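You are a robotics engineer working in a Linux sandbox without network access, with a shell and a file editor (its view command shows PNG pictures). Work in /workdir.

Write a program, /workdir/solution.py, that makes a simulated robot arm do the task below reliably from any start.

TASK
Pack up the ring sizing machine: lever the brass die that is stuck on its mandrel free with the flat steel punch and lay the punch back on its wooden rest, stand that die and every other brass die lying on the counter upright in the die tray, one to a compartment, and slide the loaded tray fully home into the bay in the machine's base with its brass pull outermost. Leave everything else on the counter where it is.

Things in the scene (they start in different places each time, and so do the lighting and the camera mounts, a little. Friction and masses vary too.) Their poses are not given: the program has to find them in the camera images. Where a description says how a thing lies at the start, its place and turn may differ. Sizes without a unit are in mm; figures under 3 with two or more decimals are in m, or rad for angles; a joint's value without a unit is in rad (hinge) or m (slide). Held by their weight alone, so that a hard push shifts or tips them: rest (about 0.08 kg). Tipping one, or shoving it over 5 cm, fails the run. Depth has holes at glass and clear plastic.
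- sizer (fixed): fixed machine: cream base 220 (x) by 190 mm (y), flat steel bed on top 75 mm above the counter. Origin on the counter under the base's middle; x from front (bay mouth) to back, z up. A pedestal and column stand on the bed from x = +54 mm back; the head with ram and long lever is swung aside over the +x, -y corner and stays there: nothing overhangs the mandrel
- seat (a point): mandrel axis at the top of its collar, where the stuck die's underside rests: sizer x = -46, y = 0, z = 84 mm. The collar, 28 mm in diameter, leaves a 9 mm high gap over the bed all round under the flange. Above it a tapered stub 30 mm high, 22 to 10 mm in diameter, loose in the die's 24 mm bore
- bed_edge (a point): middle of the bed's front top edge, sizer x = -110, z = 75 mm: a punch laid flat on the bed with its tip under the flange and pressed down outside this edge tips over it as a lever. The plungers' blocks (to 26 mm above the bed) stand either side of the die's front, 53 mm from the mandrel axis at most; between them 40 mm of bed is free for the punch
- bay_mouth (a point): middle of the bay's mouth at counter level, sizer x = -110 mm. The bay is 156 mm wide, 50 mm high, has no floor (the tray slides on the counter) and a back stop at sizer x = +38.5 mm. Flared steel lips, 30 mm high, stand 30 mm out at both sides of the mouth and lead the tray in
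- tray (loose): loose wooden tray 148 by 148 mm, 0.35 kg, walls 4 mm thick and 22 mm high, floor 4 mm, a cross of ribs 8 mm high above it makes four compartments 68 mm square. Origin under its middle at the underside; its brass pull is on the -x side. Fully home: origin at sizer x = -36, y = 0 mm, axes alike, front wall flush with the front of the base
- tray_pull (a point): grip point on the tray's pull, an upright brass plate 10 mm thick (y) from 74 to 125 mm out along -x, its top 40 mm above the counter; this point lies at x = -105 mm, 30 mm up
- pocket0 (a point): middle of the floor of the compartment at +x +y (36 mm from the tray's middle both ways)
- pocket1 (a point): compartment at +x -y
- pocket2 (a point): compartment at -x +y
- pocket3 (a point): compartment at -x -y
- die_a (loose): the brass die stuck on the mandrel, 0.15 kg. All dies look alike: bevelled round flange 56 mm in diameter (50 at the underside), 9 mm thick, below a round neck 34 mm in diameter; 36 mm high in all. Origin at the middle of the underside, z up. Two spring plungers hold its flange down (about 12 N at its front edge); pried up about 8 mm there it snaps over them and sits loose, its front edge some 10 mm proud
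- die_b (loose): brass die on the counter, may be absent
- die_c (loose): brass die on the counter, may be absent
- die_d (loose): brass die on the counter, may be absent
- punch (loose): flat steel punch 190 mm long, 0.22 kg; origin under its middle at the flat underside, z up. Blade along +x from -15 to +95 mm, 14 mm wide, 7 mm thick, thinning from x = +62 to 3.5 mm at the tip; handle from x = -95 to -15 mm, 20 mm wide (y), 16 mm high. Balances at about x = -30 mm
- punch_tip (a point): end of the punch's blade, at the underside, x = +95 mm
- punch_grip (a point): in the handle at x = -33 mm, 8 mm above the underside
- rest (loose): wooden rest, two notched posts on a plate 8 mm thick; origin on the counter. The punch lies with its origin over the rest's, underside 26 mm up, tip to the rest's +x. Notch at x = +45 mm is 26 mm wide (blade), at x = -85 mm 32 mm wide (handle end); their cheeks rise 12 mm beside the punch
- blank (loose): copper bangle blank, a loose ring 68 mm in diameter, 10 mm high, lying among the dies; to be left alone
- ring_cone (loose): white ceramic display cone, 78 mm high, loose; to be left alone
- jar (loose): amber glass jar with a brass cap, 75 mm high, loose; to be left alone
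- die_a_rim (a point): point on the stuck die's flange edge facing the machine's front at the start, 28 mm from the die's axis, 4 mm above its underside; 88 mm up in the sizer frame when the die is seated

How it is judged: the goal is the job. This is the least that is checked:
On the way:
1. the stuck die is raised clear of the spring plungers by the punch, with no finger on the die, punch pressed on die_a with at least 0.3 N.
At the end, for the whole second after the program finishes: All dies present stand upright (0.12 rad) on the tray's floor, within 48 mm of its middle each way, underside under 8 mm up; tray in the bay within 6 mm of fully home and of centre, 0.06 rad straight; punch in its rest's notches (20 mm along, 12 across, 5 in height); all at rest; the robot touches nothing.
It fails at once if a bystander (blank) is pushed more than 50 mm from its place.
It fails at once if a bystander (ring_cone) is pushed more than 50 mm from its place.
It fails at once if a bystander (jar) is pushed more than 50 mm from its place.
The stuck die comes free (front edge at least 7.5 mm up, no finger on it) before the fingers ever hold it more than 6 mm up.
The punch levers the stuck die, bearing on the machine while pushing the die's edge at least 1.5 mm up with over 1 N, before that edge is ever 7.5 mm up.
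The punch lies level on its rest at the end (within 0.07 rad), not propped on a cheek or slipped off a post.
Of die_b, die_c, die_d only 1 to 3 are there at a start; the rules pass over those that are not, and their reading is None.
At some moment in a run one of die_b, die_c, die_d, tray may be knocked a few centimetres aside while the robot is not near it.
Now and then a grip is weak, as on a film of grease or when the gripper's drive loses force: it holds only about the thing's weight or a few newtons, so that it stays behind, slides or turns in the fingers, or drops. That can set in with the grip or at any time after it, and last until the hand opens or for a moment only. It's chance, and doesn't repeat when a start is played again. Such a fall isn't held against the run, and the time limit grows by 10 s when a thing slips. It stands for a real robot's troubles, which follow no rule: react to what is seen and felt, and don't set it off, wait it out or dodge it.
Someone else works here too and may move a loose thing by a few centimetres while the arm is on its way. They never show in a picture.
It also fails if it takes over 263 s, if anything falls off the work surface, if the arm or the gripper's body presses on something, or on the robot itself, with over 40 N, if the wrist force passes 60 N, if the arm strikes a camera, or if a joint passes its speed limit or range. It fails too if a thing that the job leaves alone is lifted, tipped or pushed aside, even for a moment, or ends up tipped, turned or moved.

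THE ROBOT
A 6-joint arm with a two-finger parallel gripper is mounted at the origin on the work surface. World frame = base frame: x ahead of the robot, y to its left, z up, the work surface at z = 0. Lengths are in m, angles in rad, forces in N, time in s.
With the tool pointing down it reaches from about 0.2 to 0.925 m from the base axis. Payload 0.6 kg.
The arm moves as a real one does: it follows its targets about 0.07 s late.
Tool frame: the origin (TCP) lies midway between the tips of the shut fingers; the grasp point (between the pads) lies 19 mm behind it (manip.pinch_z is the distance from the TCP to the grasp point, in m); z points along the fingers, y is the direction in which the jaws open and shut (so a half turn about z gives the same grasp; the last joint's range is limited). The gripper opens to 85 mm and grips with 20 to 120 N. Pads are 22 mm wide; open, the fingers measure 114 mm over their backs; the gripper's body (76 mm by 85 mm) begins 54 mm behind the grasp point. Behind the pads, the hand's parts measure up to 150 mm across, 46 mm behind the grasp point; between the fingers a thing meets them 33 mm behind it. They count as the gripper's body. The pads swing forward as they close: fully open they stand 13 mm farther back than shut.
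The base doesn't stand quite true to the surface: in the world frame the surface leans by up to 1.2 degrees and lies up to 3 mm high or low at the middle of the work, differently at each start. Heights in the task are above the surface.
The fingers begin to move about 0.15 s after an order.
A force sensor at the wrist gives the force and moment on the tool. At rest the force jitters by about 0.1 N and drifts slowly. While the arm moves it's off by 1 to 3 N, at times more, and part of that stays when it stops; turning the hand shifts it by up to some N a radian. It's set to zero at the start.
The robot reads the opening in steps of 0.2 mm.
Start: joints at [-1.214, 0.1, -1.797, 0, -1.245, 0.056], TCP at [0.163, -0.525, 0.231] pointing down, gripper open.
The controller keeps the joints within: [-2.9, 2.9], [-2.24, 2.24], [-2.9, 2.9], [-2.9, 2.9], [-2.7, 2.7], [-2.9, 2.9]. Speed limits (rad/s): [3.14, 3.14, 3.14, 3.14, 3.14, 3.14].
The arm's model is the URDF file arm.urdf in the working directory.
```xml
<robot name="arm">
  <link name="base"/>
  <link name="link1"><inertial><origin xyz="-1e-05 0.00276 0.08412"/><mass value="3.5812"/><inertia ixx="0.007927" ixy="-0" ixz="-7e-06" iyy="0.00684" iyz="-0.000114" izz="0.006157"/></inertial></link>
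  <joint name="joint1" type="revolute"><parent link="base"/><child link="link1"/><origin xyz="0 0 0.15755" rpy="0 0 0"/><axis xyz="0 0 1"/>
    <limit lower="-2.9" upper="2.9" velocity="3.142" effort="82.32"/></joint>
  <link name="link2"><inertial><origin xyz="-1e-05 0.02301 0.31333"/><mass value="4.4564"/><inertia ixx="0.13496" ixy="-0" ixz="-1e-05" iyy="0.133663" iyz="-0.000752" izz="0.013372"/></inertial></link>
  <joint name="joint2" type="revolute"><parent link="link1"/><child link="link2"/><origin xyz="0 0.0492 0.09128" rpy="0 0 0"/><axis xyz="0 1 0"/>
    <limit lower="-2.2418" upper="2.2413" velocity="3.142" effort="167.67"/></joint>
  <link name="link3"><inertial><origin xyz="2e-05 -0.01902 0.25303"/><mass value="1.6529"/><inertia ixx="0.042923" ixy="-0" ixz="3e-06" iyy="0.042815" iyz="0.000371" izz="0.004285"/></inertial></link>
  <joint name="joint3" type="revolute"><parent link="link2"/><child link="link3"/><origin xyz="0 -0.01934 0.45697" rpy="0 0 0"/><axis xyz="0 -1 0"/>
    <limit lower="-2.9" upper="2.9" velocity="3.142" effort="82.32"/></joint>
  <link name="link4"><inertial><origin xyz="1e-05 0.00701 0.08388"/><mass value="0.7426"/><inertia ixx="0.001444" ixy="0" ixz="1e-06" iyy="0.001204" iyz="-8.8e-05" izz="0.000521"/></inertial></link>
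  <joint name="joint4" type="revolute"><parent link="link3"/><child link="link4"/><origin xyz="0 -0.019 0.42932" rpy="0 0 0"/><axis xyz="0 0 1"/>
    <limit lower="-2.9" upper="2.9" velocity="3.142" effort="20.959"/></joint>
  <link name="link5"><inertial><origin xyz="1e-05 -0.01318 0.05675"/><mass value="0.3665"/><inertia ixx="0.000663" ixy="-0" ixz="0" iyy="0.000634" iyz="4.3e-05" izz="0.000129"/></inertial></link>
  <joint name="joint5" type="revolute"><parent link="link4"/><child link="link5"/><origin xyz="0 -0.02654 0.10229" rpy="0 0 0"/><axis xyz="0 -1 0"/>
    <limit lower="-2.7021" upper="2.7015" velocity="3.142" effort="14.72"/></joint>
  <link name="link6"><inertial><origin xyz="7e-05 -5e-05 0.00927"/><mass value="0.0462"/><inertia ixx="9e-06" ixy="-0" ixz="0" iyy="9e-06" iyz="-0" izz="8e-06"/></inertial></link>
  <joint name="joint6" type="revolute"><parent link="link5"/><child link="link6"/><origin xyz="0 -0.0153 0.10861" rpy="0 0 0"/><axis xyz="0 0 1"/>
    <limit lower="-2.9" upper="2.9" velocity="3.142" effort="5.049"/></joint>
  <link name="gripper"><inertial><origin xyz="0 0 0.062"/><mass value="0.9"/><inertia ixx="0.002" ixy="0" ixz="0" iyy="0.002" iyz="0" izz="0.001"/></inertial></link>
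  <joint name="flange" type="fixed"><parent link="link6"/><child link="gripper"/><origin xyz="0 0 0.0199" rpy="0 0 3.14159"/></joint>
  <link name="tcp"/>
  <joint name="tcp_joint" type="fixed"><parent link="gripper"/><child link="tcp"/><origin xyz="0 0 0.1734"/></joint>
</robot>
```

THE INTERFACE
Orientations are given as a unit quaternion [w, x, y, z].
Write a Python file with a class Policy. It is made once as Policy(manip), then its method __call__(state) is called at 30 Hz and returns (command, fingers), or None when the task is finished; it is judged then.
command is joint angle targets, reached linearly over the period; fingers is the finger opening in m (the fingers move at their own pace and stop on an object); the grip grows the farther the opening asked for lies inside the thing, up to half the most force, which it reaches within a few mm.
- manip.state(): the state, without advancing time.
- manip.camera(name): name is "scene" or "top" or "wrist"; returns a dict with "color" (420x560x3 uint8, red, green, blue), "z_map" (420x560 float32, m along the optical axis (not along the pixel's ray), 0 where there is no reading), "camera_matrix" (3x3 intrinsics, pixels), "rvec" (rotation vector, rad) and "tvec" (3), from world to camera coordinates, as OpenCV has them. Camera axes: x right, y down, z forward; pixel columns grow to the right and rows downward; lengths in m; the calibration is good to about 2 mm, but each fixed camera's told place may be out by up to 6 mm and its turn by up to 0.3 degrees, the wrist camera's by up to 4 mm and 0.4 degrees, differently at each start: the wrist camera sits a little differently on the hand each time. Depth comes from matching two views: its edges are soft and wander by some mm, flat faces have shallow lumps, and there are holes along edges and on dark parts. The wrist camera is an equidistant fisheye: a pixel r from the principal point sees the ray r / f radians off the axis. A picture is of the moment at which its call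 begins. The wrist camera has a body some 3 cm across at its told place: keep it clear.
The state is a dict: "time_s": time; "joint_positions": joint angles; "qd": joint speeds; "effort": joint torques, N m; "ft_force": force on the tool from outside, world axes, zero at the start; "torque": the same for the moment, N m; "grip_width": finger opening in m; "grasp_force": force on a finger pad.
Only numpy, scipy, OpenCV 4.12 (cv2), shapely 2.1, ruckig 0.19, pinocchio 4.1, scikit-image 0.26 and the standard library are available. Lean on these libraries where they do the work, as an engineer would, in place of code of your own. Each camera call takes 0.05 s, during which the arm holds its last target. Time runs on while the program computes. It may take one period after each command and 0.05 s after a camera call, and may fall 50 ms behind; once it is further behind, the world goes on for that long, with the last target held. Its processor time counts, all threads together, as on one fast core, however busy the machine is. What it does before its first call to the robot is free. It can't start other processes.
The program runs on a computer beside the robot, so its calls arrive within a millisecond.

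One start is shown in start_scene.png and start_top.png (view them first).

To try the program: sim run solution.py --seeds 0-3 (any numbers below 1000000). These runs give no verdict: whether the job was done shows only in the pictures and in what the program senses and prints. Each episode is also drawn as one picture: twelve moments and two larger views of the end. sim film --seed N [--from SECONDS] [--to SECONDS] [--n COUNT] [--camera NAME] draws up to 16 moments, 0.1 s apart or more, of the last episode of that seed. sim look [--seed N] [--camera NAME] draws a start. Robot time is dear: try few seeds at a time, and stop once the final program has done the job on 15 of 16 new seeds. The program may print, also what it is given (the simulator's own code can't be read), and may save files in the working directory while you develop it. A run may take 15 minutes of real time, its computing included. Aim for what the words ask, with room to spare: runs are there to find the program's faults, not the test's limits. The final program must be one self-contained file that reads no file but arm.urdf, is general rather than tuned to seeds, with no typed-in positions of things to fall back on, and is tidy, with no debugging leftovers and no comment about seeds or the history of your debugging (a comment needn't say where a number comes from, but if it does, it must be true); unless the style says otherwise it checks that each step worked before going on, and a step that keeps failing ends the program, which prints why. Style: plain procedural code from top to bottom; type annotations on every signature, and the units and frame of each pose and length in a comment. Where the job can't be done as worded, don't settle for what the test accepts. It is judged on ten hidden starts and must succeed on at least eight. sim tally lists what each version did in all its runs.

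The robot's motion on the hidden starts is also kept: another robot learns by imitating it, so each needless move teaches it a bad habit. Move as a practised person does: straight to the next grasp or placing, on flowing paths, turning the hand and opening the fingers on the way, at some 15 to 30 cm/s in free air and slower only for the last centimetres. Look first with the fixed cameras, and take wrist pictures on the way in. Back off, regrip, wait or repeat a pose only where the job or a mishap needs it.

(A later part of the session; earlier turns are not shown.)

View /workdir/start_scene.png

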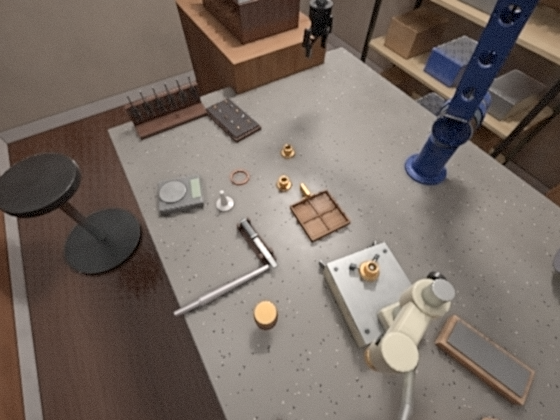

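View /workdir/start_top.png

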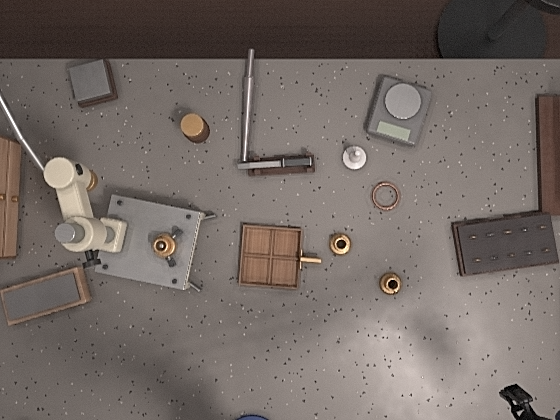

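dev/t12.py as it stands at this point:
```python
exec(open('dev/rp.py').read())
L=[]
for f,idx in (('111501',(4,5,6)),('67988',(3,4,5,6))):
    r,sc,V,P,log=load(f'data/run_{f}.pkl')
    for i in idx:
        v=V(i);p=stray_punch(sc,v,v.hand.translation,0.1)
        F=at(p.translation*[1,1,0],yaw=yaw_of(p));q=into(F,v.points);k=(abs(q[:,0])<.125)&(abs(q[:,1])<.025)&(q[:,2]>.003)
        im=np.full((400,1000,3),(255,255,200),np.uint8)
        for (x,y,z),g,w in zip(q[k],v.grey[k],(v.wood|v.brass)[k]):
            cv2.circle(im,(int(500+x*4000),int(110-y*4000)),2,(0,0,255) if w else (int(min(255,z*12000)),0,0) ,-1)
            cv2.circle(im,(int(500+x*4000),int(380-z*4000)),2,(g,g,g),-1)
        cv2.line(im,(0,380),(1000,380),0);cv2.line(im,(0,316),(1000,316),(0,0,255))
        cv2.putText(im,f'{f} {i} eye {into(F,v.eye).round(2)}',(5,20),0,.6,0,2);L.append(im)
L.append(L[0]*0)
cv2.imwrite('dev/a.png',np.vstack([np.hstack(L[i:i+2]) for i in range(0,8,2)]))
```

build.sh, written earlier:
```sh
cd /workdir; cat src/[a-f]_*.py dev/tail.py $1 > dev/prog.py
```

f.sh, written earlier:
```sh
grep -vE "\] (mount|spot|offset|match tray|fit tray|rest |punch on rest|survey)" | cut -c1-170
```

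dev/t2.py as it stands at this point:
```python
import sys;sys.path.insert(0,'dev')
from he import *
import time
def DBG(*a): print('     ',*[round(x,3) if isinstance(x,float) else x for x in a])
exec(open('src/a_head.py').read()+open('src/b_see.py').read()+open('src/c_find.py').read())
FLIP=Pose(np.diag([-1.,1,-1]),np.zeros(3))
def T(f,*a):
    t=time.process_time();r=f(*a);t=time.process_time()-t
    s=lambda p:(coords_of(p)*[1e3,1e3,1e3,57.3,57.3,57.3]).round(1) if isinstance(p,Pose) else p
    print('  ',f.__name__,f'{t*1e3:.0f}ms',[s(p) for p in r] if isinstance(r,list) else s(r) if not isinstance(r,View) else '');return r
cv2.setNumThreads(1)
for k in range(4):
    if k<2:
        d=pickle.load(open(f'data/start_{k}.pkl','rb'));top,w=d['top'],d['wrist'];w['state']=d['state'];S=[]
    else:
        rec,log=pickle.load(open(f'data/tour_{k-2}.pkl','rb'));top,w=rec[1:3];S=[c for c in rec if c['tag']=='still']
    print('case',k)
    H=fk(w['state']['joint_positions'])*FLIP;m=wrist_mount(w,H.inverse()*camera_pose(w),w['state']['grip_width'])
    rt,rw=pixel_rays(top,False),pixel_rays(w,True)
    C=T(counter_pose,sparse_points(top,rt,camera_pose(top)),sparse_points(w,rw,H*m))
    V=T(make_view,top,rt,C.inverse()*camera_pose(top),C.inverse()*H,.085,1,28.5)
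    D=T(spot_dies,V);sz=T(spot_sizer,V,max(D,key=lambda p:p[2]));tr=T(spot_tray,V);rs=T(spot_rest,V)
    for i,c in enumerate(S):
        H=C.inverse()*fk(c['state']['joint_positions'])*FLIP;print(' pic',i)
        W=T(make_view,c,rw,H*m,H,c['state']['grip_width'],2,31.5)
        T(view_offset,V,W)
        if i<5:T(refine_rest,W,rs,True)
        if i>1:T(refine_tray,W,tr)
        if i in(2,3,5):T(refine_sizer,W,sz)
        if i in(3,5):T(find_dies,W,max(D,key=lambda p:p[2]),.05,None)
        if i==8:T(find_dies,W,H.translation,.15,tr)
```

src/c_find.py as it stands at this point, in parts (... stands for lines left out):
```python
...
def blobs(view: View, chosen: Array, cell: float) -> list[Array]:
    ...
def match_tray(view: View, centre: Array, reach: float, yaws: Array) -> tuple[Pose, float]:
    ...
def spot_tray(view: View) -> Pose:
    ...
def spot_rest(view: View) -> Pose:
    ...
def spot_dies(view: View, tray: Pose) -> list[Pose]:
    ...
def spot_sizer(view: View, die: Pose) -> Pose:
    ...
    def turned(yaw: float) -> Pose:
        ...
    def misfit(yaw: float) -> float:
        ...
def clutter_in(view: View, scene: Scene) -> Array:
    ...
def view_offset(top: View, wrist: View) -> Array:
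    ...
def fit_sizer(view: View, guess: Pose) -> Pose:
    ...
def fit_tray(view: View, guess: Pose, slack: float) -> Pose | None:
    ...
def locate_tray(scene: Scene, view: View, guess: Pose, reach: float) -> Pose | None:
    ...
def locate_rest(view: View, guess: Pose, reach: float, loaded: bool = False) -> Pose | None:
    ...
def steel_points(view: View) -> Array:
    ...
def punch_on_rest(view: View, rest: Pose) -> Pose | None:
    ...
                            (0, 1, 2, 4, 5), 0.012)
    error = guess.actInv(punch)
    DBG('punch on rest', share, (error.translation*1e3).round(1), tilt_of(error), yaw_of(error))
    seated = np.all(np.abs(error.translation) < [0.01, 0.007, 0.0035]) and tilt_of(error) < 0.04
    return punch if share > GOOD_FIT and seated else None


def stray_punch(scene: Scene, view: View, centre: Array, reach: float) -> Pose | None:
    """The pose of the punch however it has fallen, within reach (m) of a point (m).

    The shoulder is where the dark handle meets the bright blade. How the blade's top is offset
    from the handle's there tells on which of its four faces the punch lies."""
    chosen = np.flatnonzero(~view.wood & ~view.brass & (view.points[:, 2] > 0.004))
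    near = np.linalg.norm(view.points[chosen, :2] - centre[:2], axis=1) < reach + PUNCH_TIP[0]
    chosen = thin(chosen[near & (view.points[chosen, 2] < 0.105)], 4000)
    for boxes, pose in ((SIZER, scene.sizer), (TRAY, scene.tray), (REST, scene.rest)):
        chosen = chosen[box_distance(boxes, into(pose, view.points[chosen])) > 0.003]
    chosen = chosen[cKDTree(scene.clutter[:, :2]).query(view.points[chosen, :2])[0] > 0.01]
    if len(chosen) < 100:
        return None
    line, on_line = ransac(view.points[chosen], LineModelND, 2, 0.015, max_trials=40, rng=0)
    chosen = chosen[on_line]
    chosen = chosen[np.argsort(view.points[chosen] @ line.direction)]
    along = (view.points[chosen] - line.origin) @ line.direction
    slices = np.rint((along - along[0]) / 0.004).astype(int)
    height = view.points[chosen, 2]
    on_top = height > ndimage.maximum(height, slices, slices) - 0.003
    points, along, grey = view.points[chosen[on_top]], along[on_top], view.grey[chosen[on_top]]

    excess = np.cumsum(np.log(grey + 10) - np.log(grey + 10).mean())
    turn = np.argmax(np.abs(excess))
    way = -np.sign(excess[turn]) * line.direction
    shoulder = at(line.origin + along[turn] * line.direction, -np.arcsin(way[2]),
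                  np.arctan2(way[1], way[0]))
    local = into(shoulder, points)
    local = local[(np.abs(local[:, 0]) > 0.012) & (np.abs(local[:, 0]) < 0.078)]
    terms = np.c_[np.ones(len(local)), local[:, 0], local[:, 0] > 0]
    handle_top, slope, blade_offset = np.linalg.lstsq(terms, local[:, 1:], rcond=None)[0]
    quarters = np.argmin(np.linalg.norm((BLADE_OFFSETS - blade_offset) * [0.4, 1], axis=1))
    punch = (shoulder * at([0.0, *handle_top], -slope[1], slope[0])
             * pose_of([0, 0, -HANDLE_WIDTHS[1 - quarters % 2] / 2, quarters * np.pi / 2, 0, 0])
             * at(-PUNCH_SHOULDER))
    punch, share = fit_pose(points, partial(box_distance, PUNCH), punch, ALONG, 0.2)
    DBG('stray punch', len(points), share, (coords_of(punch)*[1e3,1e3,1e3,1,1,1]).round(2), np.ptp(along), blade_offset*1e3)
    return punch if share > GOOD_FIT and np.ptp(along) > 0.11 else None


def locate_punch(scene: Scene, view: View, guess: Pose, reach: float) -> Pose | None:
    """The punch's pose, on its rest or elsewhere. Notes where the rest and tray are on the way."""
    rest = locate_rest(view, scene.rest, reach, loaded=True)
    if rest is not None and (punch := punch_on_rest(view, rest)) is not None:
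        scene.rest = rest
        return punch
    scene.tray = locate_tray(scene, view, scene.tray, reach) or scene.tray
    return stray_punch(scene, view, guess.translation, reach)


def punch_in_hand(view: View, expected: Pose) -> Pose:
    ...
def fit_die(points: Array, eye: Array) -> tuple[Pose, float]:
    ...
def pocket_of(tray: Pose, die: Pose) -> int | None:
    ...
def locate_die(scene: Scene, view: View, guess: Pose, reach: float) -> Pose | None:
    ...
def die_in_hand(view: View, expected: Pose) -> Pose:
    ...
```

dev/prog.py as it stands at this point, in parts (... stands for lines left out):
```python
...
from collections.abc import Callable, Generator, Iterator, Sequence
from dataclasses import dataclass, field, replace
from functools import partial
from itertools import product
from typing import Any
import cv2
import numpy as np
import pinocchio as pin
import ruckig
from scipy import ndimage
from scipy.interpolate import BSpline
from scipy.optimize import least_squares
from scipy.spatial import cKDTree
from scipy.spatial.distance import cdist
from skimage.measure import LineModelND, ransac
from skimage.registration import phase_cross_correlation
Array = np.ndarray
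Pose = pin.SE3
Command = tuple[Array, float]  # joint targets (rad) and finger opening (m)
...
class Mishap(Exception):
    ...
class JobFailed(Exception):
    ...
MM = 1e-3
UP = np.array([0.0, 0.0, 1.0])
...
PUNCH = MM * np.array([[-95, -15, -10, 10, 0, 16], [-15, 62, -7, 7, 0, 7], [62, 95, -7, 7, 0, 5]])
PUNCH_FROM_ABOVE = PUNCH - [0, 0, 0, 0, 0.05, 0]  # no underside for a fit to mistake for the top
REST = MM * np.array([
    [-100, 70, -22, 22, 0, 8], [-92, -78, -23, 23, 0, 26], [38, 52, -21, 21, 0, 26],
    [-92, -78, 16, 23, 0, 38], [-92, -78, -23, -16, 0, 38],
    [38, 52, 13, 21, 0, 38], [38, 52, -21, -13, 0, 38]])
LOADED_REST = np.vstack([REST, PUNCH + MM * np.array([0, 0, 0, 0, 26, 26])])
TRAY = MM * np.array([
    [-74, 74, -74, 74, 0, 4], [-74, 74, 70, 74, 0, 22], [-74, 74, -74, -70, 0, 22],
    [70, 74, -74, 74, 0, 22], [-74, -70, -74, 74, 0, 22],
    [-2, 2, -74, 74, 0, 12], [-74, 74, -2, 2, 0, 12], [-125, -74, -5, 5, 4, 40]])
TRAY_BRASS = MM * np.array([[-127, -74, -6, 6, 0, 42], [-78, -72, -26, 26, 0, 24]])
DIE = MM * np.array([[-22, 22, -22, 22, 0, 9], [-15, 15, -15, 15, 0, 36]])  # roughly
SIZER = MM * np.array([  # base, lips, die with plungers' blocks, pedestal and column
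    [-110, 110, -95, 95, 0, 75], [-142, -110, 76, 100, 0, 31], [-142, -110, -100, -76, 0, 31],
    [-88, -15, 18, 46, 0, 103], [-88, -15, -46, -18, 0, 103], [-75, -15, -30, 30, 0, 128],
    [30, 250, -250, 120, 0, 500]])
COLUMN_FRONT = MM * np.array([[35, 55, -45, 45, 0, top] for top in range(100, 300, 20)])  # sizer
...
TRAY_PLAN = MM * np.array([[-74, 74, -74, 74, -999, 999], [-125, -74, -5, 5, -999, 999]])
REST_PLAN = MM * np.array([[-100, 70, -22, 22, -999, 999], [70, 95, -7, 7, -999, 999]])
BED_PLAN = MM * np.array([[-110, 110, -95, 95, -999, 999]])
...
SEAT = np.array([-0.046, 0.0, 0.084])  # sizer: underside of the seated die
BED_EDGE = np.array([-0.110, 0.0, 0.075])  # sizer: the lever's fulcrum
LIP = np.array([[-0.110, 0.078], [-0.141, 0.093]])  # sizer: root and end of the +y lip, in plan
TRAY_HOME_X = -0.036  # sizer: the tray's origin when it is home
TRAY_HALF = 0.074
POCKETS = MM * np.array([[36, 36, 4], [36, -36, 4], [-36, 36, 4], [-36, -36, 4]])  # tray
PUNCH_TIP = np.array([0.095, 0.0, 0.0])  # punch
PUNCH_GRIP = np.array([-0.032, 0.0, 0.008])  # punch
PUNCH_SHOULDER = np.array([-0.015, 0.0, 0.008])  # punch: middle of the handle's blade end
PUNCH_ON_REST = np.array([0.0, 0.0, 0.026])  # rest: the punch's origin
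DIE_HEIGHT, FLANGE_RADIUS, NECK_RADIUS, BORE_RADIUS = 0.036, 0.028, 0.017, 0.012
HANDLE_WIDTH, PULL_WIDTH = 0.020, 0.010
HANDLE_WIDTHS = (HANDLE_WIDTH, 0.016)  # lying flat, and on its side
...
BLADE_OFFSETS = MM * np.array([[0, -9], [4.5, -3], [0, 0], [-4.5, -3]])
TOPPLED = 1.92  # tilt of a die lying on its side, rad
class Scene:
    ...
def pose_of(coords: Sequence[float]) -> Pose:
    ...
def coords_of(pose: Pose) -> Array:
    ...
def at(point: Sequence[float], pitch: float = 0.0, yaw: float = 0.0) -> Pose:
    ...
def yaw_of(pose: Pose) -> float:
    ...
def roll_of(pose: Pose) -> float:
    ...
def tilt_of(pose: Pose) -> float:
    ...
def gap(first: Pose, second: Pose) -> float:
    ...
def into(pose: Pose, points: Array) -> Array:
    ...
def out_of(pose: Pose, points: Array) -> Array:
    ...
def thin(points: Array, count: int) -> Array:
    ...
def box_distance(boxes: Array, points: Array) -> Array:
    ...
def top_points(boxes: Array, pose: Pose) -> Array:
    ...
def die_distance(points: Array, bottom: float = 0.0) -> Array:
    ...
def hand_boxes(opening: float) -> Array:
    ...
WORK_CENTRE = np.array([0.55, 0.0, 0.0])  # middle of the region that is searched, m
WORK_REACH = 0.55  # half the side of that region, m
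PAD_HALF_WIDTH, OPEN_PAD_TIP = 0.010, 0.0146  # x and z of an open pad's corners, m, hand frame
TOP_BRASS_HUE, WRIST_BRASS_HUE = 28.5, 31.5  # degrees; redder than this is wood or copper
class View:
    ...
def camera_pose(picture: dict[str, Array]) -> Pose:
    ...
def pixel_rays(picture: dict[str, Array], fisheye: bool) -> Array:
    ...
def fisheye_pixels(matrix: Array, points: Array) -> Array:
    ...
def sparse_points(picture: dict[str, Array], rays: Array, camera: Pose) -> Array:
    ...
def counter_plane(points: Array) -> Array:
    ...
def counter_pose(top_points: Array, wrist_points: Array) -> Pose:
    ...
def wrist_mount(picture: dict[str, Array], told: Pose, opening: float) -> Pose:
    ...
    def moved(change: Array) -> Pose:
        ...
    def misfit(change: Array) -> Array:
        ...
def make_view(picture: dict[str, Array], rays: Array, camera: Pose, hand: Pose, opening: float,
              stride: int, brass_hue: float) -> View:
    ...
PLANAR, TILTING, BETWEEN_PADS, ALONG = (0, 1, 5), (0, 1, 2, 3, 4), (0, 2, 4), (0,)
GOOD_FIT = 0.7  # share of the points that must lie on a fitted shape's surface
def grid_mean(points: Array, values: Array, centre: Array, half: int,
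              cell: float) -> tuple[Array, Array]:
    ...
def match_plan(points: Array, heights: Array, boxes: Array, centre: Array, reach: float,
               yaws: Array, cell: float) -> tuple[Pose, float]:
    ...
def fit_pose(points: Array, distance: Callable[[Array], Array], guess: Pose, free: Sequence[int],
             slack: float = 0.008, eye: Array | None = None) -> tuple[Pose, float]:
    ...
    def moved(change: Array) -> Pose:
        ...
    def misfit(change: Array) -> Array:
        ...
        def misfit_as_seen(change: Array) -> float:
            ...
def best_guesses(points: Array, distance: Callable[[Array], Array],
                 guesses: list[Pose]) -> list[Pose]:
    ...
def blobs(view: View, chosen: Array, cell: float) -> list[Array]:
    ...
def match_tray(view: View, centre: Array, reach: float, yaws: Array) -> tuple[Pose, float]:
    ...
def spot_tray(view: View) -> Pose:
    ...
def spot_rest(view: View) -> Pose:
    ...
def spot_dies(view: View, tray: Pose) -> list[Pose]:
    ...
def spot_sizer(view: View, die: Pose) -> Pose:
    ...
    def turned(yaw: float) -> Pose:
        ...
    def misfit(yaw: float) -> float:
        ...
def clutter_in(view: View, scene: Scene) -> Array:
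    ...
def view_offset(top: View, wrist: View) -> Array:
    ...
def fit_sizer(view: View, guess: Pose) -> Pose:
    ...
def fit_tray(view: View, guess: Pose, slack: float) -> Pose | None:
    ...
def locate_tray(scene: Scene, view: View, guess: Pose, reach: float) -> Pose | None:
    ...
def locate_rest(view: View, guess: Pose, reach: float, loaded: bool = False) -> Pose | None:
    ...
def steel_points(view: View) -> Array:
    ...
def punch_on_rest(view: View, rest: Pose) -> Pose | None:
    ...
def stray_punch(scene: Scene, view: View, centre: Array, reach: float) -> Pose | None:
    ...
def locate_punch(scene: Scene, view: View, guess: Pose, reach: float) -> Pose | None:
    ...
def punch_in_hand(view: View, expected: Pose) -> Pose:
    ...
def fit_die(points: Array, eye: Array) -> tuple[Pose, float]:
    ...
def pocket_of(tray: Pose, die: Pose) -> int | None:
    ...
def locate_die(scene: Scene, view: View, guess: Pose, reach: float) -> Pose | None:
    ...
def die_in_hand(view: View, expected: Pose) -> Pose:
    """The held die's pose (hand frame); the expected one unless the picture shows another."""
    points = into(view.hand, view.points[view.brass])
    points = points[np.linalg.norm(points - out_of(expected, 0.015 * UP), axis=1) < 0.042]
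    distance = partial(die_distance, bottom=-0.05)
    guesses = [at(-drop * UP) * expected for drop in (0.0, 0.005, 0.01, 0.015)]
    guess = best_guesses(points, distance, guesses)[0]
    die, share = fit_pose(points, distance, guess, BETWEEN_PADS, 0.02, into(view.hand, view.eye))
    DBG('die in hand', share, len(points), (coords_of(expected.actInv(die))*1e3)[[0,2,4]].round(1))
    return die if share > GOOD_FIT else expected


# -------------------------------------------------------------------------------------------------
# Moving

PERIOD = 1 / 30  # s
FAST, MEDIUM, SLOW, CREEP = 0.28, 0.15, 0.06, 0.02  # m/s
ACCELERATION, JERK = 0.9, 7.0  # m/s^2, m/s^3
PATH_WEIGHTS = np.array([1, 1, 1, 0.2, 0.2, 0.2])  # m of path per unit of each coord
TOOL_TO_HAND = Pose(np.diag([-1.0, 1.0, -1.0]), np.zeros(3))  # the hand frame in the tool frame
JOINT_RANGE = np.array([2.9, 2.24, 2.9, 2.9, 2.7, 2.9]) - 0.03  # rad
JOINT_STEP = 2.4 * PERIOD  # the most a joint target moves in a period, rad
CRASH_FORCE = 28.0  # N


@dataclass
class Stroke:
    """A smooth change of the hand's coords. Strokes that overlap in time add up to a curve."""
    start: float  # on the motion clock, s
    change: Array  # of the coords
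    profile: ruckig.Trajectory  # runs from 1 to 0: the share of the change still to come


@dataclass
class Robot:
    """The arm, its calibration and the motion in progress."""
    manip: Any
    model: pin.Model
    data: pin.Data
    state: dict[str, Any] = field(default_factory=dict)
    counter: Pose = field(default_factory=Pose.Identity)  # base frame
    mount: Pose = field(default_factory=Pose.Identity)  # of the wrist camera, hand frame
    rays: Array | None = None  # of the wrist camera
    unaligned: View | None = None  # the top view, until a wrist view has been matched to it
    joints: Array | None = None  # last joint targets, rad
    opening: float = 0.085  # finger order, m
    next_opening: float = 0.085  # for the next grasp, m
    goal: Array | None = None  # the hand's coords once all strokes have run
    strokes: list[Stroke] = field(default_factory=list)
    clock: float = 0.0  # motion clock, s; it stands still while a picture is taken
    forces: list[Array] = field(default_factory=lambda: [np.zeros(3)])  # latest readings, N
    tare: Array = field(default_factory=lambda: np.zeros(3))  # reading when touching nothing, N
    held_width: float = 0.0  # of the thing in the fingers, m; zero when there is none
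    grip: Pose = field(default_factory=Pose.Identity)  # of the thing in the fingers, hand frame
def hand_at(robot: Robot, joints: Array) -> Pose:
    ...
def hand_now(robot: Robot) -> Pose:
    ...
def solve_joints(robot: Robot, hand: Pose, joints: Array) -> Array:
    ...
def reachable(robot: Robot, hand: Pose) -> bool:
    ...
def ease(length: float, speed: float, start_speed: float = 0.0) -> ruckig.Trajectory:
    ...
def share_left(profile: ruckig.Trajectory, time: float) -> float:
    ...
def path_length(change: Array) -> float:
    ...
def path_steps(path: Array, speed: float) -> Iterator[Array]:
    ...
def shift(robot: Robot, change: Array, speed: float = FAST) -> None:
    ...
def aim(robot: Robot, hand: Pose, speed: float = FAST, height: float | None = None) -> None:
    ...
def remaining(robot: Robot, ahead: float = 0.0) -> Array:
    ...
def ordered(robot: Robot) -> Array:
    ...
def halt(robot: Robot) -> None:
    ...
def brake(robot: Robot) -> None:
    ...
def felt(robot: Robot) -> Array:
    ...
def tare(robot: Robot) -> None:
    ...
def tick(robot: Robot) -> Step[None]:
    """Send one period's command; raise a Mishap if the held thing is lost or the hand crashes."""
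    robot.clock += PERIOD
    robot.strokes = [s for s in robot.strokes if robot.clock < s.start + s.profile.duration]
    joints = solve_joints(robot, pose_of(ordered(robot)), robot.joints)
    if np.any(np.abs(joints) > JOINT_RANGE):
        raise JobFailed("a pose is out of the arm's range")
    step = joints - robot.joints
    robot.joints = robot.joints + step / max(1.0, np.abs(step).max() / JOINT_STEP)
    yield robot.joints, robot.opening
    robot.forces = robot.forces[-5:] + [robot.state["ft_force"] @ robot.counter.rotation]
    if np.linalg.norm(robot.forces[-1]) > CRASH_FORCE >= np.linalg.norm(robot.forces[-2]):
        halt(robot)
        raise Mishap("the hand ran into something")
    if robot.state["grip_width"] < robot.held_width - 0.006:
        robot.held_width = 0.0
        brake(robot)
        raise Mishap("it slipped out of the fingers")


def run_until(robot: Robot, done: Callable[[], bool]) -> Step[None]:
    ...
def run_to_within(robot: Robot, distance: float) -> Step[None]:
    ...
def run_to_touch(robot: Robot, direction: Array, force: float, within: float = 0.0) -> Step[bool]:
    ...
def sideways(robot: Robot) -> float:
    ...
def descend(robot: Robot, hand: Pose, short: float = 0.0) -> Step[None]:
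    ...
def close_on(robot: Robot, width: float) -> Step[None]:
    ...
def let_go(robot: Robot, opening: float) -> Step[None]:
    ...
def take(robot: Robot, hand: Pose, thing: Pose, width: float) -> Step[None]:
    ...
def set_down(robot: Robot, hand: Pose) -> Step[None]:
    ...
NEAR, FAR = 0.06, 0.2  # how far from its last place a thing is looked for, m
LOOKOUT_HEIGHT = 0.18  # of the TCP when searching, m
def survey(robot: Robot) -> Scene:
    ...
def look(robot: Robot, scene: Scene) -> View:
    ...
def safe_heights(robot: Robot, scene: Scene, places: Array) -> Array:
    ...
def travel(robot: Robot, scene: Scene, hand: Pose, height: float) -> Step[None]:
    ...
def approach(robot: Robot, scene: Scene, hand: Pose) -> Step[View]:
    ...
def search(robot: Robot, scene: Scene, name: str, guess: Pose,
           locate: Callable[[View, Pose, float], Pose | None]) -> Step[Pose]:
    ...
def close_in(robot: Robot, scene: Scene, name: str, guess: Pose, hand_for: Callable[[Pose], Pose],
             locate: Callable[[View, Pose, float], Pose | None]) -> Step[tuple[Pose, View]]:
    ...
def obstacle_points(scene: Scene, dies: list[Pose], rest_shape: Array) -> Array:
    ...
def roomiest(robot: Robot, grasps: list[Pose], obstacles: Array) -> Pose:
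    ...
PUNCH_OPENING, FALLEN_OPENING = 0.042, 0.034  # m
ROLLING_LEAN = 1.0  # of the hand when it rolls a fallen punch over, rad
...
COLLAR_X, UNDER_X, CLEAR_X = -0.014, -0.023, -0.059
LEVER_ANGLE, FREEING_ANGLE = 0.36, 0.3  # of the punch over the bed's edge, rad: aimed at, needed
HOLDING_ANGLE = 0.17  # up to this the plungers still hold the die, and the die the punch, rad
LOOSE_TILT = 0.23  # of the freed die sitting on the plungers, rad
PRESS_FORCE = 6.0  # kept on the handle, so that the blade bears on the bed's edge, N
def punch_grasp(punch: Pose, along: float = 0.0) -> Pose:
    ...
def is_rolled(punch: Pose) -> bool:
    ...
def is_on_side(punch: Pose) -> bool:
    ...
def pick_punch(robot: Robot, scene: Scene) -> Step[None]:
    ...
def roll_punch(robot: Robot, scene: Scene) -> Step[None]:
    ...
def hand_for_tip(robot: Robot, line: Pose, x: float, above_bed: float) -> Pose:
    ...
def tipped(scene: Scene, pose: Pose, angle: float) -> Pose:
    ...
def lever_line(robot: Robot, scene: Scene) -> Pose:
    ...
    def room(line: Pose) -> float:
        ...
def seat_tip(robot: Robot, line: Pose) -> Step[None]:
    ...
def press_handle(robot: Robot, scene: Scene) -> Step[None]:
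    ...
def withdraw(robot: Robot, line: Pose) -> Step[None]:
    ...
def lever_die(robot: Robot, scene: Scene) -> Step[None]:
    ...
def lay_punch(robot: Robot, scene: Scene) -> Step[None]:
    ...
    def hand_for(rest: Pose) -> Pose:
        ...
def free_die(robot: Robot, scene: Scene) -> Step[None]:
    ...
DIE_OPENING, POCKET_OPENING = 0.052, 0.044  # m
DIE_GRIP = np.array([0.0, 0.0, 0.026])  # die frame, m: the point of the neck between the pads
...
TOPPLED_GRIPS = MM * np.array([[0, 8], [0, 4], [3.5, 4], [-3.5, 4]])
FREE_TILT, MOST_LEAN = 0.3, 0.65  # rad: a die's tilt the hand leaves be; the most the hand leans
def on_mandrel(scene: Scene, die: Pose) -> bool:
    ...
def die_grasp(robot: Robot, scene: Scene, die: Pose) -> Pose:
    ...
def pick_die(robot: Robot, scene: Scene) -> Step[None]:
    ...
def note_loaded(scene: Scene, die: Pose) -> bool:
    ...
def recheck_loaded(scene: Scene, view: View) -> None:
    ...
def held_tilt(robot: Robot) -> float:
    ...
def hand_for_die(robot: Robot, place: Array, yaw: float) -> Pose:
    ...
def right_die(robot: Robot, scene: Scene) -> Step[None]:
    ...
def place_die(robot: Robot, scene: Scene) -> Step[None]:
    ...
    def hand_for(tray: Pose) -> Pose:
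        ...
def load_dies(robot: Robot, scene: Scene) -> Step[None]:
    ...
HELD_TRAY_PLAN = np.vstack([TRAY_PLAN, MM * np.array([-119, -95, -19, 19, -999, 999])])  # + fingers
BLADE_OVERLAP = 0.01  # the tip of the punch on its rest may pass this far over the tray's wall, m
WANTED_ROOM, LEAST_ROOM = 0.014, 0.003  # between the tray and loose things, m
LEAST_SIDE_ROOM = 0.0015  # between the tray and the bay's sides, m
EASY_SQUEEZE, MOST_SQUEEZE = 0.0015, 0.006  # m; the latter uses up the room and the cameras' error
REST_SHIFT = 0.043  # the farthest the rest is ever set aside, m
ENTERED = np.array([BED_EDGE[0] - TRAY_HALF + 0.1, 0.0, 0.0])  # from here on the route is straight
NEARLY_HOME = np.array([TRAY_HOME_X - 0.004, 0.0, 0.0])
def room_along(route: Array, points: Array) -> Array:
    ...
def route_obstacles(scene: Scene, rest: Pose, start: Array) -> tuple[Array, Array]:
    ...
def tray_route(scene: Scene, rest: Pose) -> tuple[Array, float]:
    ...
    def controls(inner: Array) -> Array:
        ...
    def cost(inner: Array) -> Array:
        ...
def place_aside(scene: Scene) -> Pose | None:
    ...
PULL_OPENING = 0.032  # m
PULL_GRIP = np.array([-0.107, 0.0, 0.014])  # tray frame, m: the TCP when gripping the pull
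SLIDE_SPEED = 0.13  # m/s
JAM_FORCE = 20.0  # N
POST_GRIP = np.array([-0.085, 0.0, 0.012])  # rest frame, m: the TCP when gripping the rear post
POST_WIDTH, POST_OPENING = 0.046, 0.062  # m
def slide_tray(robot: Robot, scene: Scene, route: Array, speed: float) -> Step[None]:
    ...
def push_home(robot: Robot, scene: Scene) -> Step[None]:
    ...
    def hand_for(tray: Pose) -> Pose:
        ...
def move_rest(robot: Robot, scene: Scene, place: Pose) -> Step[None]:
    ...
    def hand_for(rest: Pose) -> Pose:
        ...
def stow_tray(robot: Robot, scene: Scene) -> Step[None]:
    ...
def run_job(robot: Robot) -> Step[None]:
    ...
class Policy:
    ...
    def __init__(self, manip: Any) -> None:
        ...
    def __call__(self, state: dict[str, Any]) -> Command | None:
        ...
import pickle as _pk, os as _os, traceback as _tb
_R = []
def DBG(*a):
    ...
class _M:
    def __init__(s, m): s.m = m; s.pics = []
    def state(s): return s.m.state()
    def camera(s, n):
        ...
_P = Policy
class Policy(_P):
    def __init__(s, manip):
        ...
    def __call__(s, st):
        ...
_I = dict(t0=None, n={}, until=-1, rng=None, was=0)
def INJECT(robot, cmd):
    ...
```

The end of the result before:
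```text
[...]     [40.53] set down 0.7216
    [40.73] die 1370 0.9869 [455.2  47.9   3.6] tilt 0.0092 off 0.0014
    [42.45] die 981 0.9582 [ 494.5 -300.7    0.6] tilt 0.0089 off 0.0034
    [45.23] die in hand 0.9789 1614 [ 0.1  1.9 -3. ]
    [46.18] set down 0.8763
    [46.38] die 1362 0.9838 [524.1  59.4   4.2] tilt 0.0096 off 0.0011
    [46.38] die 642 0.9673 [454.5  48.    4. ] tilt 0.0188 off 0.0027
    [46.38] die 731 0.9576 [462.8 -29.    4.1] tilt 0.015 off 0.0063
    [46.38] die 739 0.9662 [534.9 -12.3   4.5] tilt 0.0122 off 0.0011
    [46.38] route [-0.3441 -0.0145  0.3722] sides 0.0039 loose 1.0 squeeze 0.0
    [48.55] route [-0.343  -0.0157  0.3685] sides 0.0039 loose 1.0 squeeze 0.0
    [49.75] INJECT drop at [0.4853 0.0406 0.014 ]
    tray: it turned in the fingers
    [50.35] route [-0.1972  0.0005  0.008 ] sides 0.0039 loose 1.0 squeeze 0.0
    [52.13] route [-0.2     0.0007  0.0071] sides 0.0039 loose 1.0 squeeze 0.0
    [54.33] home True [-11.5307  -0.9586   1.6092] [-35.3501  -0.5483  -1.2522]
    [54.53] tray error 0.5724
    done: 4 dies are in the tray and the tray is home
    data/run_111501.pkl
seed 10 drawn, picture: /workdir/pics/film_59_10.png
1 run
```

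```bash
cd /workdir && cat > dev/lg.py <<'E'
exec(open('dev/rp.py').read())
P,log,C,M=pickle.load(open(sys.argv[1],'rb'));r=Policy(None).robot;r.counter=Pose(C)
for st,c in log:
    if c and float(sys.argv[2])<st['time_s']<float(sys.argv[3]): print(round(st['time_s'],2),(hand_at(r,st['joint_positions']).translation*1e3).round(1),(hand_at(r,c[0]).translation*1e3).round(1),round(st['grip_width']*1e3,1),round(c[1]*1e3,1),round(st['grasp_force'],1),st['ft_force'].round(1))
E
python dev/lg.py data/run_111501.pkl 34.2 35.4
```

```text
34.23 [496.9 -82.9 108.6] [483.5 -59.8 107. ] 32.0 22.0 60.4 [-1.6  1.6 -0.3]
34.27 [492.5 -74.7 108.6] [479.4 -52.3 107. ] 32.0 35.0 60.4 [-1.   1.2  0.2]
34.3 [488.1 -66.6 108.6] [475.7 -45.5 106.7] 32.0 35.0 60.4 [-0.6  0.6 -0. ]
34.33 [483.8 -58.7 108.6] [472.5 -39.6 105.8] 32.0 35.0 60.4 [-1.9  0.4 -0.6]
34.37 [479.7 -51.2 108.5] [469.7 -34.5 104.2] 32.0 35.0 60.4 [-2.   0.9 -0.8]
34.4 [476.1 -44.5 108.2] [467.5 -30.4 101.7] 32.0 35.0 60.4 [-1.7  1.   0. ]
34.43 [473.  -38.5 107.5] [465.7 -27.1  98.4] 33.5 35.0 14.4 [-0.5  0.7 -0.3]
34.47 [470.6 -33.4 106.1] [464.4 -24.7  94.6] 34.7 35.0 0.0 [-0.7  1.2  1.5]
34.55 [466.6 -26.1 100.9] [463.9 -23.2  90.6] 35.0 35.0 0.0 [-1.5  0.   0. ]
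34.58 [466.  -25.1  99.1] [464.1 -22.4  86.3] 35.0 35.0 0.0 [-0.9 -0.7  1. ]
34.62 [465.9 -23.9  96.4] [464.7 -22.1  81.8] 35.0 35.0 0.0 [0.1 1.1 1.8]
34.65 [466.  -22.9  92.7] [465.3 -22.1  77. ] 35.0 35.0 0.0 [0.  0.7 1.4]
34.68 [466.2 -22.3  88.1] [465.7 -22.2  72.1] 35.0 22.0 0.0 [-0.6 -0.5 -0.5]
34.72 [466.3 -22.1  83. ] [465.7 -22.2  67.1] 35.0 22.0 0.0 [0.4 1.3 0.4]
34.75 [466.5 -22.1  77.7] [465.7 -22.2  62.1] 35.0 22.0 0.0 [ 0.3 -0.3  0.6]
34.78 [466.7 -22.2  72.3] [465.7 -22.2  57.1] 35.0 22.0 0.0 [ 0.3 -0.9  0. ]
34.82 [466.7 -22.2  67. ] [465.7 -22.2  52.1] 35.0 22.0 0.0 [ 0.1 -2.2 -1.5]
34.85 [466.6 -22.3  61.8] [465.7 -22.2  47.1] 33.5 22.0 0.0 [-0.3 -1.6 -0.9]
34.88 [466.5 -22.3  56.6] [465.7 -22.2  42.3] 29.0 22.0 0.0 [-0.5 -1.3 -0.3]
34.92 [466.4 -22.4  51.5] [465.7 -22.2  37.9] 24.1 22.0 0.0 [-0.5 -0.2  0.7]
34.95 [466.3 -22.5  46.5] [465.7 -22.2  34. ] 22.3 22.0 0.0 [-1.2  1.1  0.1]
34.98 [466.2 -22.5  41.7] [466.2 -22.5  41.8] 22.1 52.0 22.7 [-0.8  3.5 32.9]
35.02 [467.2 -22.7  41.3] [466.2 -22.5  42.1] 22.1 52.0 44.7 [-18.    8.   87.7]
35.05 [467.8 -22.7  42.1] [466.2 -22.5  42.9] 22.1 52.0 3.3 [-2.6  1.8  7.6]
35.08 [468.8 -22.8  42.5] [466.2 -22.5  44.5] 22.1 52.0 0.0 [ 0.5 -0.6  0.8]
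35.12 [468.8 -22.8  42.7] [466.2 -22.5  47.1] 22.1 52.0 0.0 [-0.5 -0.8 -0.5]
35.15 [467.8 -22.9  43.1] [466.2 -22.5  50.7] 23.3 52.0 0.0 [-0.8 -0.7 -0.6]
35.18 [466.7 -22.9  44.2] [466.2 -22.5  55.2] 28.0 52.0 0.0 [-1.1 -0.8  0.3]
35.22 [465.5 -22.9  46.1] [466.2 -22.5  60.5] 32.7 52.0 0.0 [-1.  -0.1 -0.4]
35.25 [464.7 -22.8  49.1] [466.2 -22.5  66.3] 37.7 52.0 0.0 [-1.1  0.2 -0.6]
35.28 [464.4 -22.8  53.3] [466.2 -22.5  72.4] 42.7 52.0 0.0 [-0.4 -0.2 -1.8]
35.32 [464.3 -22.8  58.5] [466.3 -22.5  78.5] 47.6 52.0 0.0 [-0.6  0.4 -1.4]
35.35 [464.4 -22.8  64.4] [466.3 -22.5  84.3] 51.3 52.0 0.0 [ 0.   1.1 -0.5]
35.38 [464.7 -22.8  70.7] [466.3 -22.5  89.7] 51.8 52.0 0.0 [ 1.2  1.7 -1.4]
```

```bash
cd /workdir && cp data/run_111501.pkl data/roll.pkl && python - <<'E'
exec(open('dev/ed.py').read())
s=open('src/c_find.py').read()
a=s.index('def stray_punch');b=s.index('def locate_punch')
s=s[:a]+'''def fit_fallen_punch(points: Array, shoulder: Array, way: Array) -> tuple[Pose, float]:
    """The punch's pose, and how well it fits, from points (m) on its top, the place (m) where its
    handle meets its blade and the way it points. How the blade's top is offset from the handle's
    tells on which of its four faces it lies."""
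    rough = at(shoulder, -np.arcsin(way[2]), np.arctan2(way[1], way[0]))
    local = into(rough, points)
    local = local[(np.abs(local[:, 0]) > 0.012) & (np.abs(local[:, 0]) < 0.078)]
    terms = np.c_[np.ones(len(local)), local[:, 0], local[:, 0] > 0]
    handle_top, slope, blade_offset = np.linalg.lstsq(terms, local[:, 1:], rcond=None)[0]
    quarters = np.argmin(np.linalg.norm((BLADE_OFFSETS - blade_offset) * [0.4, 1], axis=1))
    rolled = pose_of([0, 0, -HANDLE_WIDTHS[1 - quarters % 2] / 2, quarters * np.pi / 2, 0, 0])
    punch = rough * at([0.0, *handle_top], -slope[1], slope[0]) * rolled * at(-PUNCH_SHOULDER)
    return fit_pose(points, partial(box_distance, PUNCH), punch, ALONG, 0.2)


def stray_punch(scene: Scene, view: View, centre: Array, reach: float) -> Pose | None:
    """The pose of the punch however it has fallen, within reach (m) of a point (m)."""
    chosen = np.flatnonzero(~view.wood & ~view.brass & (view.points[:, 2] > 0.004))
    near = np.linalg.norm(view.points[chosen, :2] - centre[:2], axis=1) < reach + PUNCH_TIP[0]
    chosen = thin(chosen[near & (view.points[chosen, 2] < 0.105)], 4000)
    for boxes, pose in ((SIZER, scene.sizer), (TRAY, scene.tray), (REST, scene.rest)):
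        chosen = chosen[box_distance(boxes, into(pose, view.points[chosen])) > 0.003]
    chosen = chosen[cKDTree(scene.clutter[:, :2]).query(view.points[chosen, :2])[0] > 0.01]
    if len(chosen) < 100:
        return None
    line, on_line = ransac(view.points[chosen], LineModelND, 2, 0.015, max_trials=40, rng=0)
    chosen = chosen[on_line][np.argsort(view.points[chosen[on_line]] @ line.direction)]
    along, height = (view.points[chosen] - line.origin) @ line.direction, view.points[chosen, 2]
    slices = np.rint((along - along[0]) / 0.004).astype(int)
    on_top = height > ndimage.maximum(height, slices, slices) - 0.003
    chosen, along = chosen[on_top], along[on_top]

    shade = np.log(view.grey[chosen] + 10)
    excess = np.cumsum(shade - shade.mean())  # turns where the dark handle meets the bright blade
    turn = np.argmax(np.abs(excess))
    shoulder, way = line.origin + along[turn] * line.direction, -np.sign(excess[turn]) * line.direction
    punch, share = fit_fallen_punch(view.points[chosen], shoulder, way)
    if share < 0.9:  # a highlight can make the handle the brighter part
        punch, share = max((punch, share), fit_fallen_punch(view.points[chosen], shoulder, -way),
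                           key=lambda fit: fit[1])
    DBG('stray punch', len(chosen), share, (coords_of(punch)*[1e3,1e3,1e3,1,1,1]).round(2), np.ptp(along))
    return punch if share > GOOD_FIT and np.ptp(along) > 0.11 else None


'''+s[b:]
open('src/c_find.py','w').write(s)
sub('d','''    if robot.state["grip_width"] < robot.held_width - 0.006:
''','''    robot.slack_periods = robot.slack_periods + 1 if robot.state["grasp_force"] < 0.2 else 0
    if robot.held_width and (robot.slack_periods >= 3
                             or robot.state["grip_width"] < robot.held_width - 0.006):
''')
sub('d','''    grip: Pose = field''','''    slack_periods: int = 0  # for how many periods the pads have felt nothing
    grip: Pose = field''')
E
python dev/t12.py | grep stray | tail -4; python - <<'E'
exec(open('/workdir/dev/rp.py').read())
r,sc,V,P,log=load('data/roll.pkl')
for i in (4,5,6,7,8): v=V(i);stray_punch(sc,v,v.hand.translation,0.1)
E
(cat dev/inj.py; echo "SALT=1;PLAN=dict(punch={1:(2.0,6.5)},die={1:(0.8,2.5),3:(0.3,1.8)},tray={1:(1.0,2.5)})") > dev/i1.py; sh dev/build.sh dev/i1.py; sim run dev/prog.py --seeds 14-16 | tee dev/last.txt | sh dev/f.sh | grep -v room
```

```text
     stray punch 1421 0.9958 [620.01  62.11  -0.41  -0.     0.     1.45] 0.186
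     stray punch 1141 0.9956 [621.04  61.32  -0.44  -0.     0.     1.45] 0.1867
     stray punch 356 0.8848 [579.9  117.82  99.91   3.14  -0.04   4.58] 0.1301
     stray punch 1756 0.9977 [583.52 206.54  58.05   0.    -0.37   1.34] 0.1331
     mount [ 2.3798 -1.9662 -2.5009  4.9752]
     spot tray 0.8176 1
     spot rest 0.6402
     survey [554. 359.  78.] [682.  12.  93.] [498.  17.  96.] [544. 314.   0.] [ 526. -209.    0.] [ 349. -256.    0.] [ 492. -301.    0.]
     offset [-0.9 -0.3  0. ]
     rest 0.7359 0.9561 [ 2.5 -2.8] 0.0274
     punch on rest 0.9859 [0.6 0.1 0.1] 0.0014 -0.0034
     stray punch 1118 0.9973 [592.64 102.98  15.49   3.14   0.     1.84] 0.1849
     stray punch 1140 0.9939 [592.65 105.15  15.96  -3.14  -0.     1.85] 0.1998
     stray punch 964 1.0 [233.49 255.94  -0.02   0.    -0.     1.79] 0.1844
     stray punch 693 0.9971 [233.09 256.51  -0.02  -0.    -0.     1.77] 0.1843
     stray punch 1081 0.9963 [233.76 256.68  -0.2    0.     0.     1.77] 0.1865
seed 14: ran (43.38 s, 0.4 s of it while the program computed)
  peaks (forces smoothed over 0.04 s; joint_speed as a share of its limit): {'wrist_N': 10.81, 'joint_speed': 0.3}
  printed:
    [5.54] punch in hand 0.9968 1894 [ 0.1  0.9 -1.1]
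    [6.76] collar True [-12.9538   0.0404   1.8396]
    [7.03] bed True [-13.0846  -0.5539  -0.3727]
    [8.93] punch in hand 1.0 1906 [ 0.4  0.4 -8.5]
    [8.93] levered 0.3669 -16.6584 [-0.6636 -1.9304  5.6069]
    [9.78] INJECT drop at [0.5725 0.1696 0.0687]
    punch: it slipped out of the fingers
    [10.38] stray punch 1222 0.9967 [573.92 157.25  -0.05  -0.    -0.     1.59] 0.1898
    [12.69] punch in hand 0.9966 1744 [1.1 1.1 2.7]
    [13.71] set down 0.0883
    [16.09] die 952 0.9391 [574.1 323.5  87.5] tilt 0.225 off 0.0025
    [16.09] sizer 298 0.8389 [ 0.6 -2.7] -0.0177
    [16.09] loose [ 0.2231 -0.0035  0.9748] [-44.8494   0.0764  87.5003]
    [19.14] die in hand 0.9646 1866 [ 0.1  1.  -8.5]
    [19.23] INJECT drop at [ 0.478  -0.0696  0.1539]
    die: it slipped out of the fingers
    [20.19] die 918 0.9281 [484.1 -72.2   4.2] tilt 0.0039 off 0.0051
    [21.51] die 1020 0.9676 [ 359.3 -325.3    0.1] tilt 0.0098 off 0.0023
    [24.09] die in hand 0.9673 1776 [ 0.7  0.3 -3.9]
    [25.11] set down 0.1461
    [25.31] die 1695 0.9741 [549.9 -94.8   4.1] tilt 0.0027 off 0.001
    [26.86] die 969 0.967 [ 454.6 -378.2    0. ] tilt 0.0115 off 0.0018
    [28.24] INJECT drop at [ 0.4539 -0.3768  0.0433]
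    die: it slipped out of the fingers
    [29.07] die 1487 0.9664 [ 466.6 -344.2    0.3] tilt 0.0157 off 0.0034
    [31.66] die in hand 0.9811 1588 [ 0.7 -5.3 -0.7]
    [32.58] set down 0.5264
    [32.77] die 1706 0.9777 [566.8 -25.7   4. ] tilt 0.0033 off 0.0014
    [32.77] die 768 0.9583 [483.7 -71.4   4. ] tilt 0.0071 off 0.0071
    [32.77] die 945 0.8624 [549.4 -95.2   3.9] tilt 0.0157 off 0.0016
    [32.77] route [-0.419   0.0489 -0.2442] sides 0.0038 loose 0.0388 squeeze 0.0
    [34.91] route [-0.4196  0.0477 -0.2426] sides 0.0038 loose 0.0387 squeeze 0.0
    [36.01] INJECT drop at [ 0.5456 -0.0339  0.0147]
    tray: it turned in the fingers
    [36.61] route [-0.2676  0.0103 -0.0552] sides 0.0039 loose 0.0373 squeeze 0.0
    [38.39] route [-0.2682  0.01   -0.046 ] sides 0.0039 loose 0.0368 squeeze 0.0
    [41.09] home True [-10.0711  -1.7714  -1.6577] [-35.5829  -0.7914   0.2439]
    [41.29] tray error 0.286
    done: 3 dies are in the tray and the tray is home
    data/run_103136.pkl
seed 15: ran (37.54 s, 0.56 s of it while the program computed)
  peaks (forces smoothed over 0.04 s; joint_speed as a share of its limit): {'wrist_N': 11.89, 'joint_speed': 0.48}
  printed:
    [5.74] punch in hand 1.0 1982 [0.5 1.5 1.7]
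    [6.92] collar True [-13.667    0.0904   1.7993]
    [7.22] bed True [-13.8446  -0.4719  -1.0802]
    [7.33] INJECT drop at [0.5262 0.0716 0.0661]
    punch: it slipped out of the fingers
    [7.83] stray punch 1567 0.9987 [527.59  87.88  45.18  -0.    -0.46   1.33] 0.179
    [8.47] stray punch 1398 0.9871 [526.72  86.47  45.52   0.    -0.44   1.32] 0.196
    [10.16] punch in hand 1.0 2025 [-2.1  0.2 -3.2]
    [11.34] collar True [-13.959    0.1206   1.6906]
    [11.64] bed True [-14.1648  -0.4869  -1.1585]
    [13.54] punch in hand 0.9985 1958 [  0.2  -0.2 -33.3]
    [13.54] levered 0.3921 -17.9674 [-1.8062 -1.7067  7.116 ]
    [15.59] punch in hand 1.0 2022 [-1.4 -1.3 21.2]
    [16.57] set down 0.0279
    [18.66] die 1008 0.9444 [550.7 209.7  86.7] tilt 0.2297 off 0.0012
    [18.66] sizer 317 0.8013 [-1.5 -0.3] -0.0213
    [18.66] loose [0.2274 0.0117 0.9737] [-45.6034  -0.0081  86.6787]
    [20.98] die in hand 0.9558 1676 [ 0.1 -0.   4.2]
    [21.59] INJECT drop at [0.5663 0.016  0.0775]
    die: it slipped out of the fingers
    [22.79] die 781 0.9757 [561.9   9.    4. ] tilt 0.0115 off 0.0081
    [24.31] die 938 0.9744 [ 640.7 -312.3    0.2] tilt 0.0042 off 0.0019
    [27.06] die in hand 0.9724 1667 [ -0.4   2.3 -10.2]
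    [28.04] set down -0.162
    [28.24] die 1370 0.9781 [497.2   0.3   3.7] tilt 0.0157 off 0.0012
    [28.24] die 351 0.9202 [562.1   6.1   2.8] tilt 0.0778 off 0.0088
    [28.24] route [-0.2141 -0.0101  0.37  ] sides 0.0038 loose 1.0 squeeze 0.0
    [30.27] route [-0.2135 -0.0105  0.3688] sides 0.0039 loose 1.0 squeeze 0.0
    [32.58] INJECT drop at [0.5277 0.0998 0.0141]
    tray: it slipped out of the fingers
    [35.33] home True [-10.5567  -0.1064  -2.4137] [-37.2654   0.8258   0.4999]
    [35.52] tray error -1.3487
    done: 2 dies are in the tray and the tray is home
    data/run_77312.pkl
seed 16: ran (54.9 s, 0.65 s of it while the program computed)
  peaks (forces smoothed over 0.04 s; joint_speed as a share of its limit): {'wrist_N': 28.28, 'joint_speed': 0.66}; upsets: ['tray was moved 20 mm at 2.2 s']
  printed:
    [5.50] punch in hand 0.9954 1958 [-0.   1.8 -1.4]
    [6.68] collar True [-13.3955   0.0505   1.8849]
    [6.92] bed True [-13.5271  -0.4762   0.4292]
    [8.82] punch in hand 0.9985 1970 [ -0.2  -0.1 -10. ]
    [8.82] levered 0.3688 -17.9497 [ 0.8305 -0.7469  5.2517]
    [9.43] INJECT drop at [0.5344 0.1103 0.0589]
    punch: it slipped out of the fingers
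    [10.07] stray punch 1193 0.5524 [527.71  64.49  17.51   0.     0.3    4.58] 0.1424
    searching for the punch
    [10.95] stray punch 843 0.9964 [534.85 123.12  43.27   0.    -0.47   1.43] 0.1927
    [11.77] stray punch 1328 0.997 [534.51 124.54  43.19  -0.    -0.47   1.44] 0.1993
    [13.82] punch in hand 0.9953 1906 [-1.8 -5.1 36.1]
    [14.73] set down 1.2388
    [16.62] die 1147 0.9024 [554.8 251.8  88.2] tilt 0.2088 off 0.002
    [16.62] sizer 257 0.8521 [0.2 0.2] -0.0136
    [16.62] loose [ 0.2072 -0.0045  0.9783] [-44.4498   0.1054  88.1957]
    [19.60] die in hand 0.9661 1856 [ 0.1  1.5 -7.2]
    [20.08] INJECT drop at [ 0.5525 -0.1428  0.0964]
    die: it slipped out of the fingers
    die: the hand ran into something
    [21.42] die 979 0.9295 [ 548.1 -152.9    4.2] tilt 0.014 off 0.0114
    [22.37] die 1018 0.9509 [ 512.1 -314.2    0.3] tilt 0.0104 off 0.0004
    [24.55] die in hand 0.9686 1781 [ 0.2  1.4 -8. ]
    [25.47] set down 1.2595
    [25.67] die 1695 0.9788 [ 482.9 -147.7    4.6] tilt 0.0115 off 0.0008
    [26.85] die 1027 0.9572 [ 388.1 -329.2    0.4] tilt 0.0066 off 0.0006
    [28.60] INJECT drop at [ 0.413  -0.2656  0.1091]
    die: it slipped out of the fingers
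    [29.43] die 942 0.9756 [ 483.2 -148.4    4.2] tilt 0.0048 off 0.0643
    searching for a die
    [30.32] die 465 0.9677 [ 482.3 -148.1    4.5] tilt 0.0086 off 0.0638
    [30.32] die 519 0.9152 [ 346.1 -228.7   26.9] tilt 1.8947 off 0.0983
    [31.40] die 848 0.941 [ 347.2 -229.    26.7] tilt 1.8701 off 0.0012
    [34.52] set down 0.2832
    [35.55] die 1037 0.9653 [ 349.4 -230.4    0.4] tilt 0.0119 off 0.0025
    [37.77] die in hand 0.9814 1720 [-0.2  0.3 -8.2]
    [38.68] set down 1.253
    [38.88] die 1675 0.9737 [481.9 -77.1   4.5] tilt 0.0104 off 0.001
    [40.57] die 1010 0.9535 [ 520.7 -416.1    0.3] tilt 0.0079 off 0.0011
    [43.32] die in hand 0.9802 1716 [-0.4 -1.6 -3.2]
    [44.20] set down 1.1788
    [44.40] die 1707 0.9766 [552.2 -74.5   4.4] tilt 0.0076 off 0.0011
    [44.40] die 814 0.9509 [481.  -76.6   4.4] tilt 0.0141 off 0.0019
    [44.40] die 803 0.9539 [ 480.5 -148.     4.4] tilt 0.0117 off 0.0005
    [44.40] die 790 0.9367 [ 548.4 -153.3    4.5] tilt 0.0132 off 0.0085
    [44.40] route [-0.4088 -0.0188  0.1825] sides 0.0033 loose 0.0085 squeeze 0.0
    [46.57] route [-0.4083 -0.0196  0.1779] sides 0.0033 loose 0.0085 squeeze 0.0
    [47.83] INJECT drop at [ 0.4991 -0.0642  0.0145]
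    tray: it turned in the fingers
    [48.43] route [-0.229   0.0072 -0.0073] sides 0.0034 loose 0.0083 squeeze 0.0
    [50.22] route [-0.2317  0.0078 -0.0075] sides 0.0033 loose 0.0085 squeeze 0.0
    [52.68] home True [-10.2697  -1.7262  -2.0369] [-34.9052  -0.5526   0.5083]
    [52.88] tray error 0.6779
    done: 4 dies are in the tray and the tray is home
    data/run_62593.pkl
seed 14 drawn, picture: /workdir/pics/film_62_14.png
seed 15 drawn, picture: /workdir/pics/film_62_15.png
seed 16 drawn, picture: /workdir/pics/film_62_16.png
3 run
```

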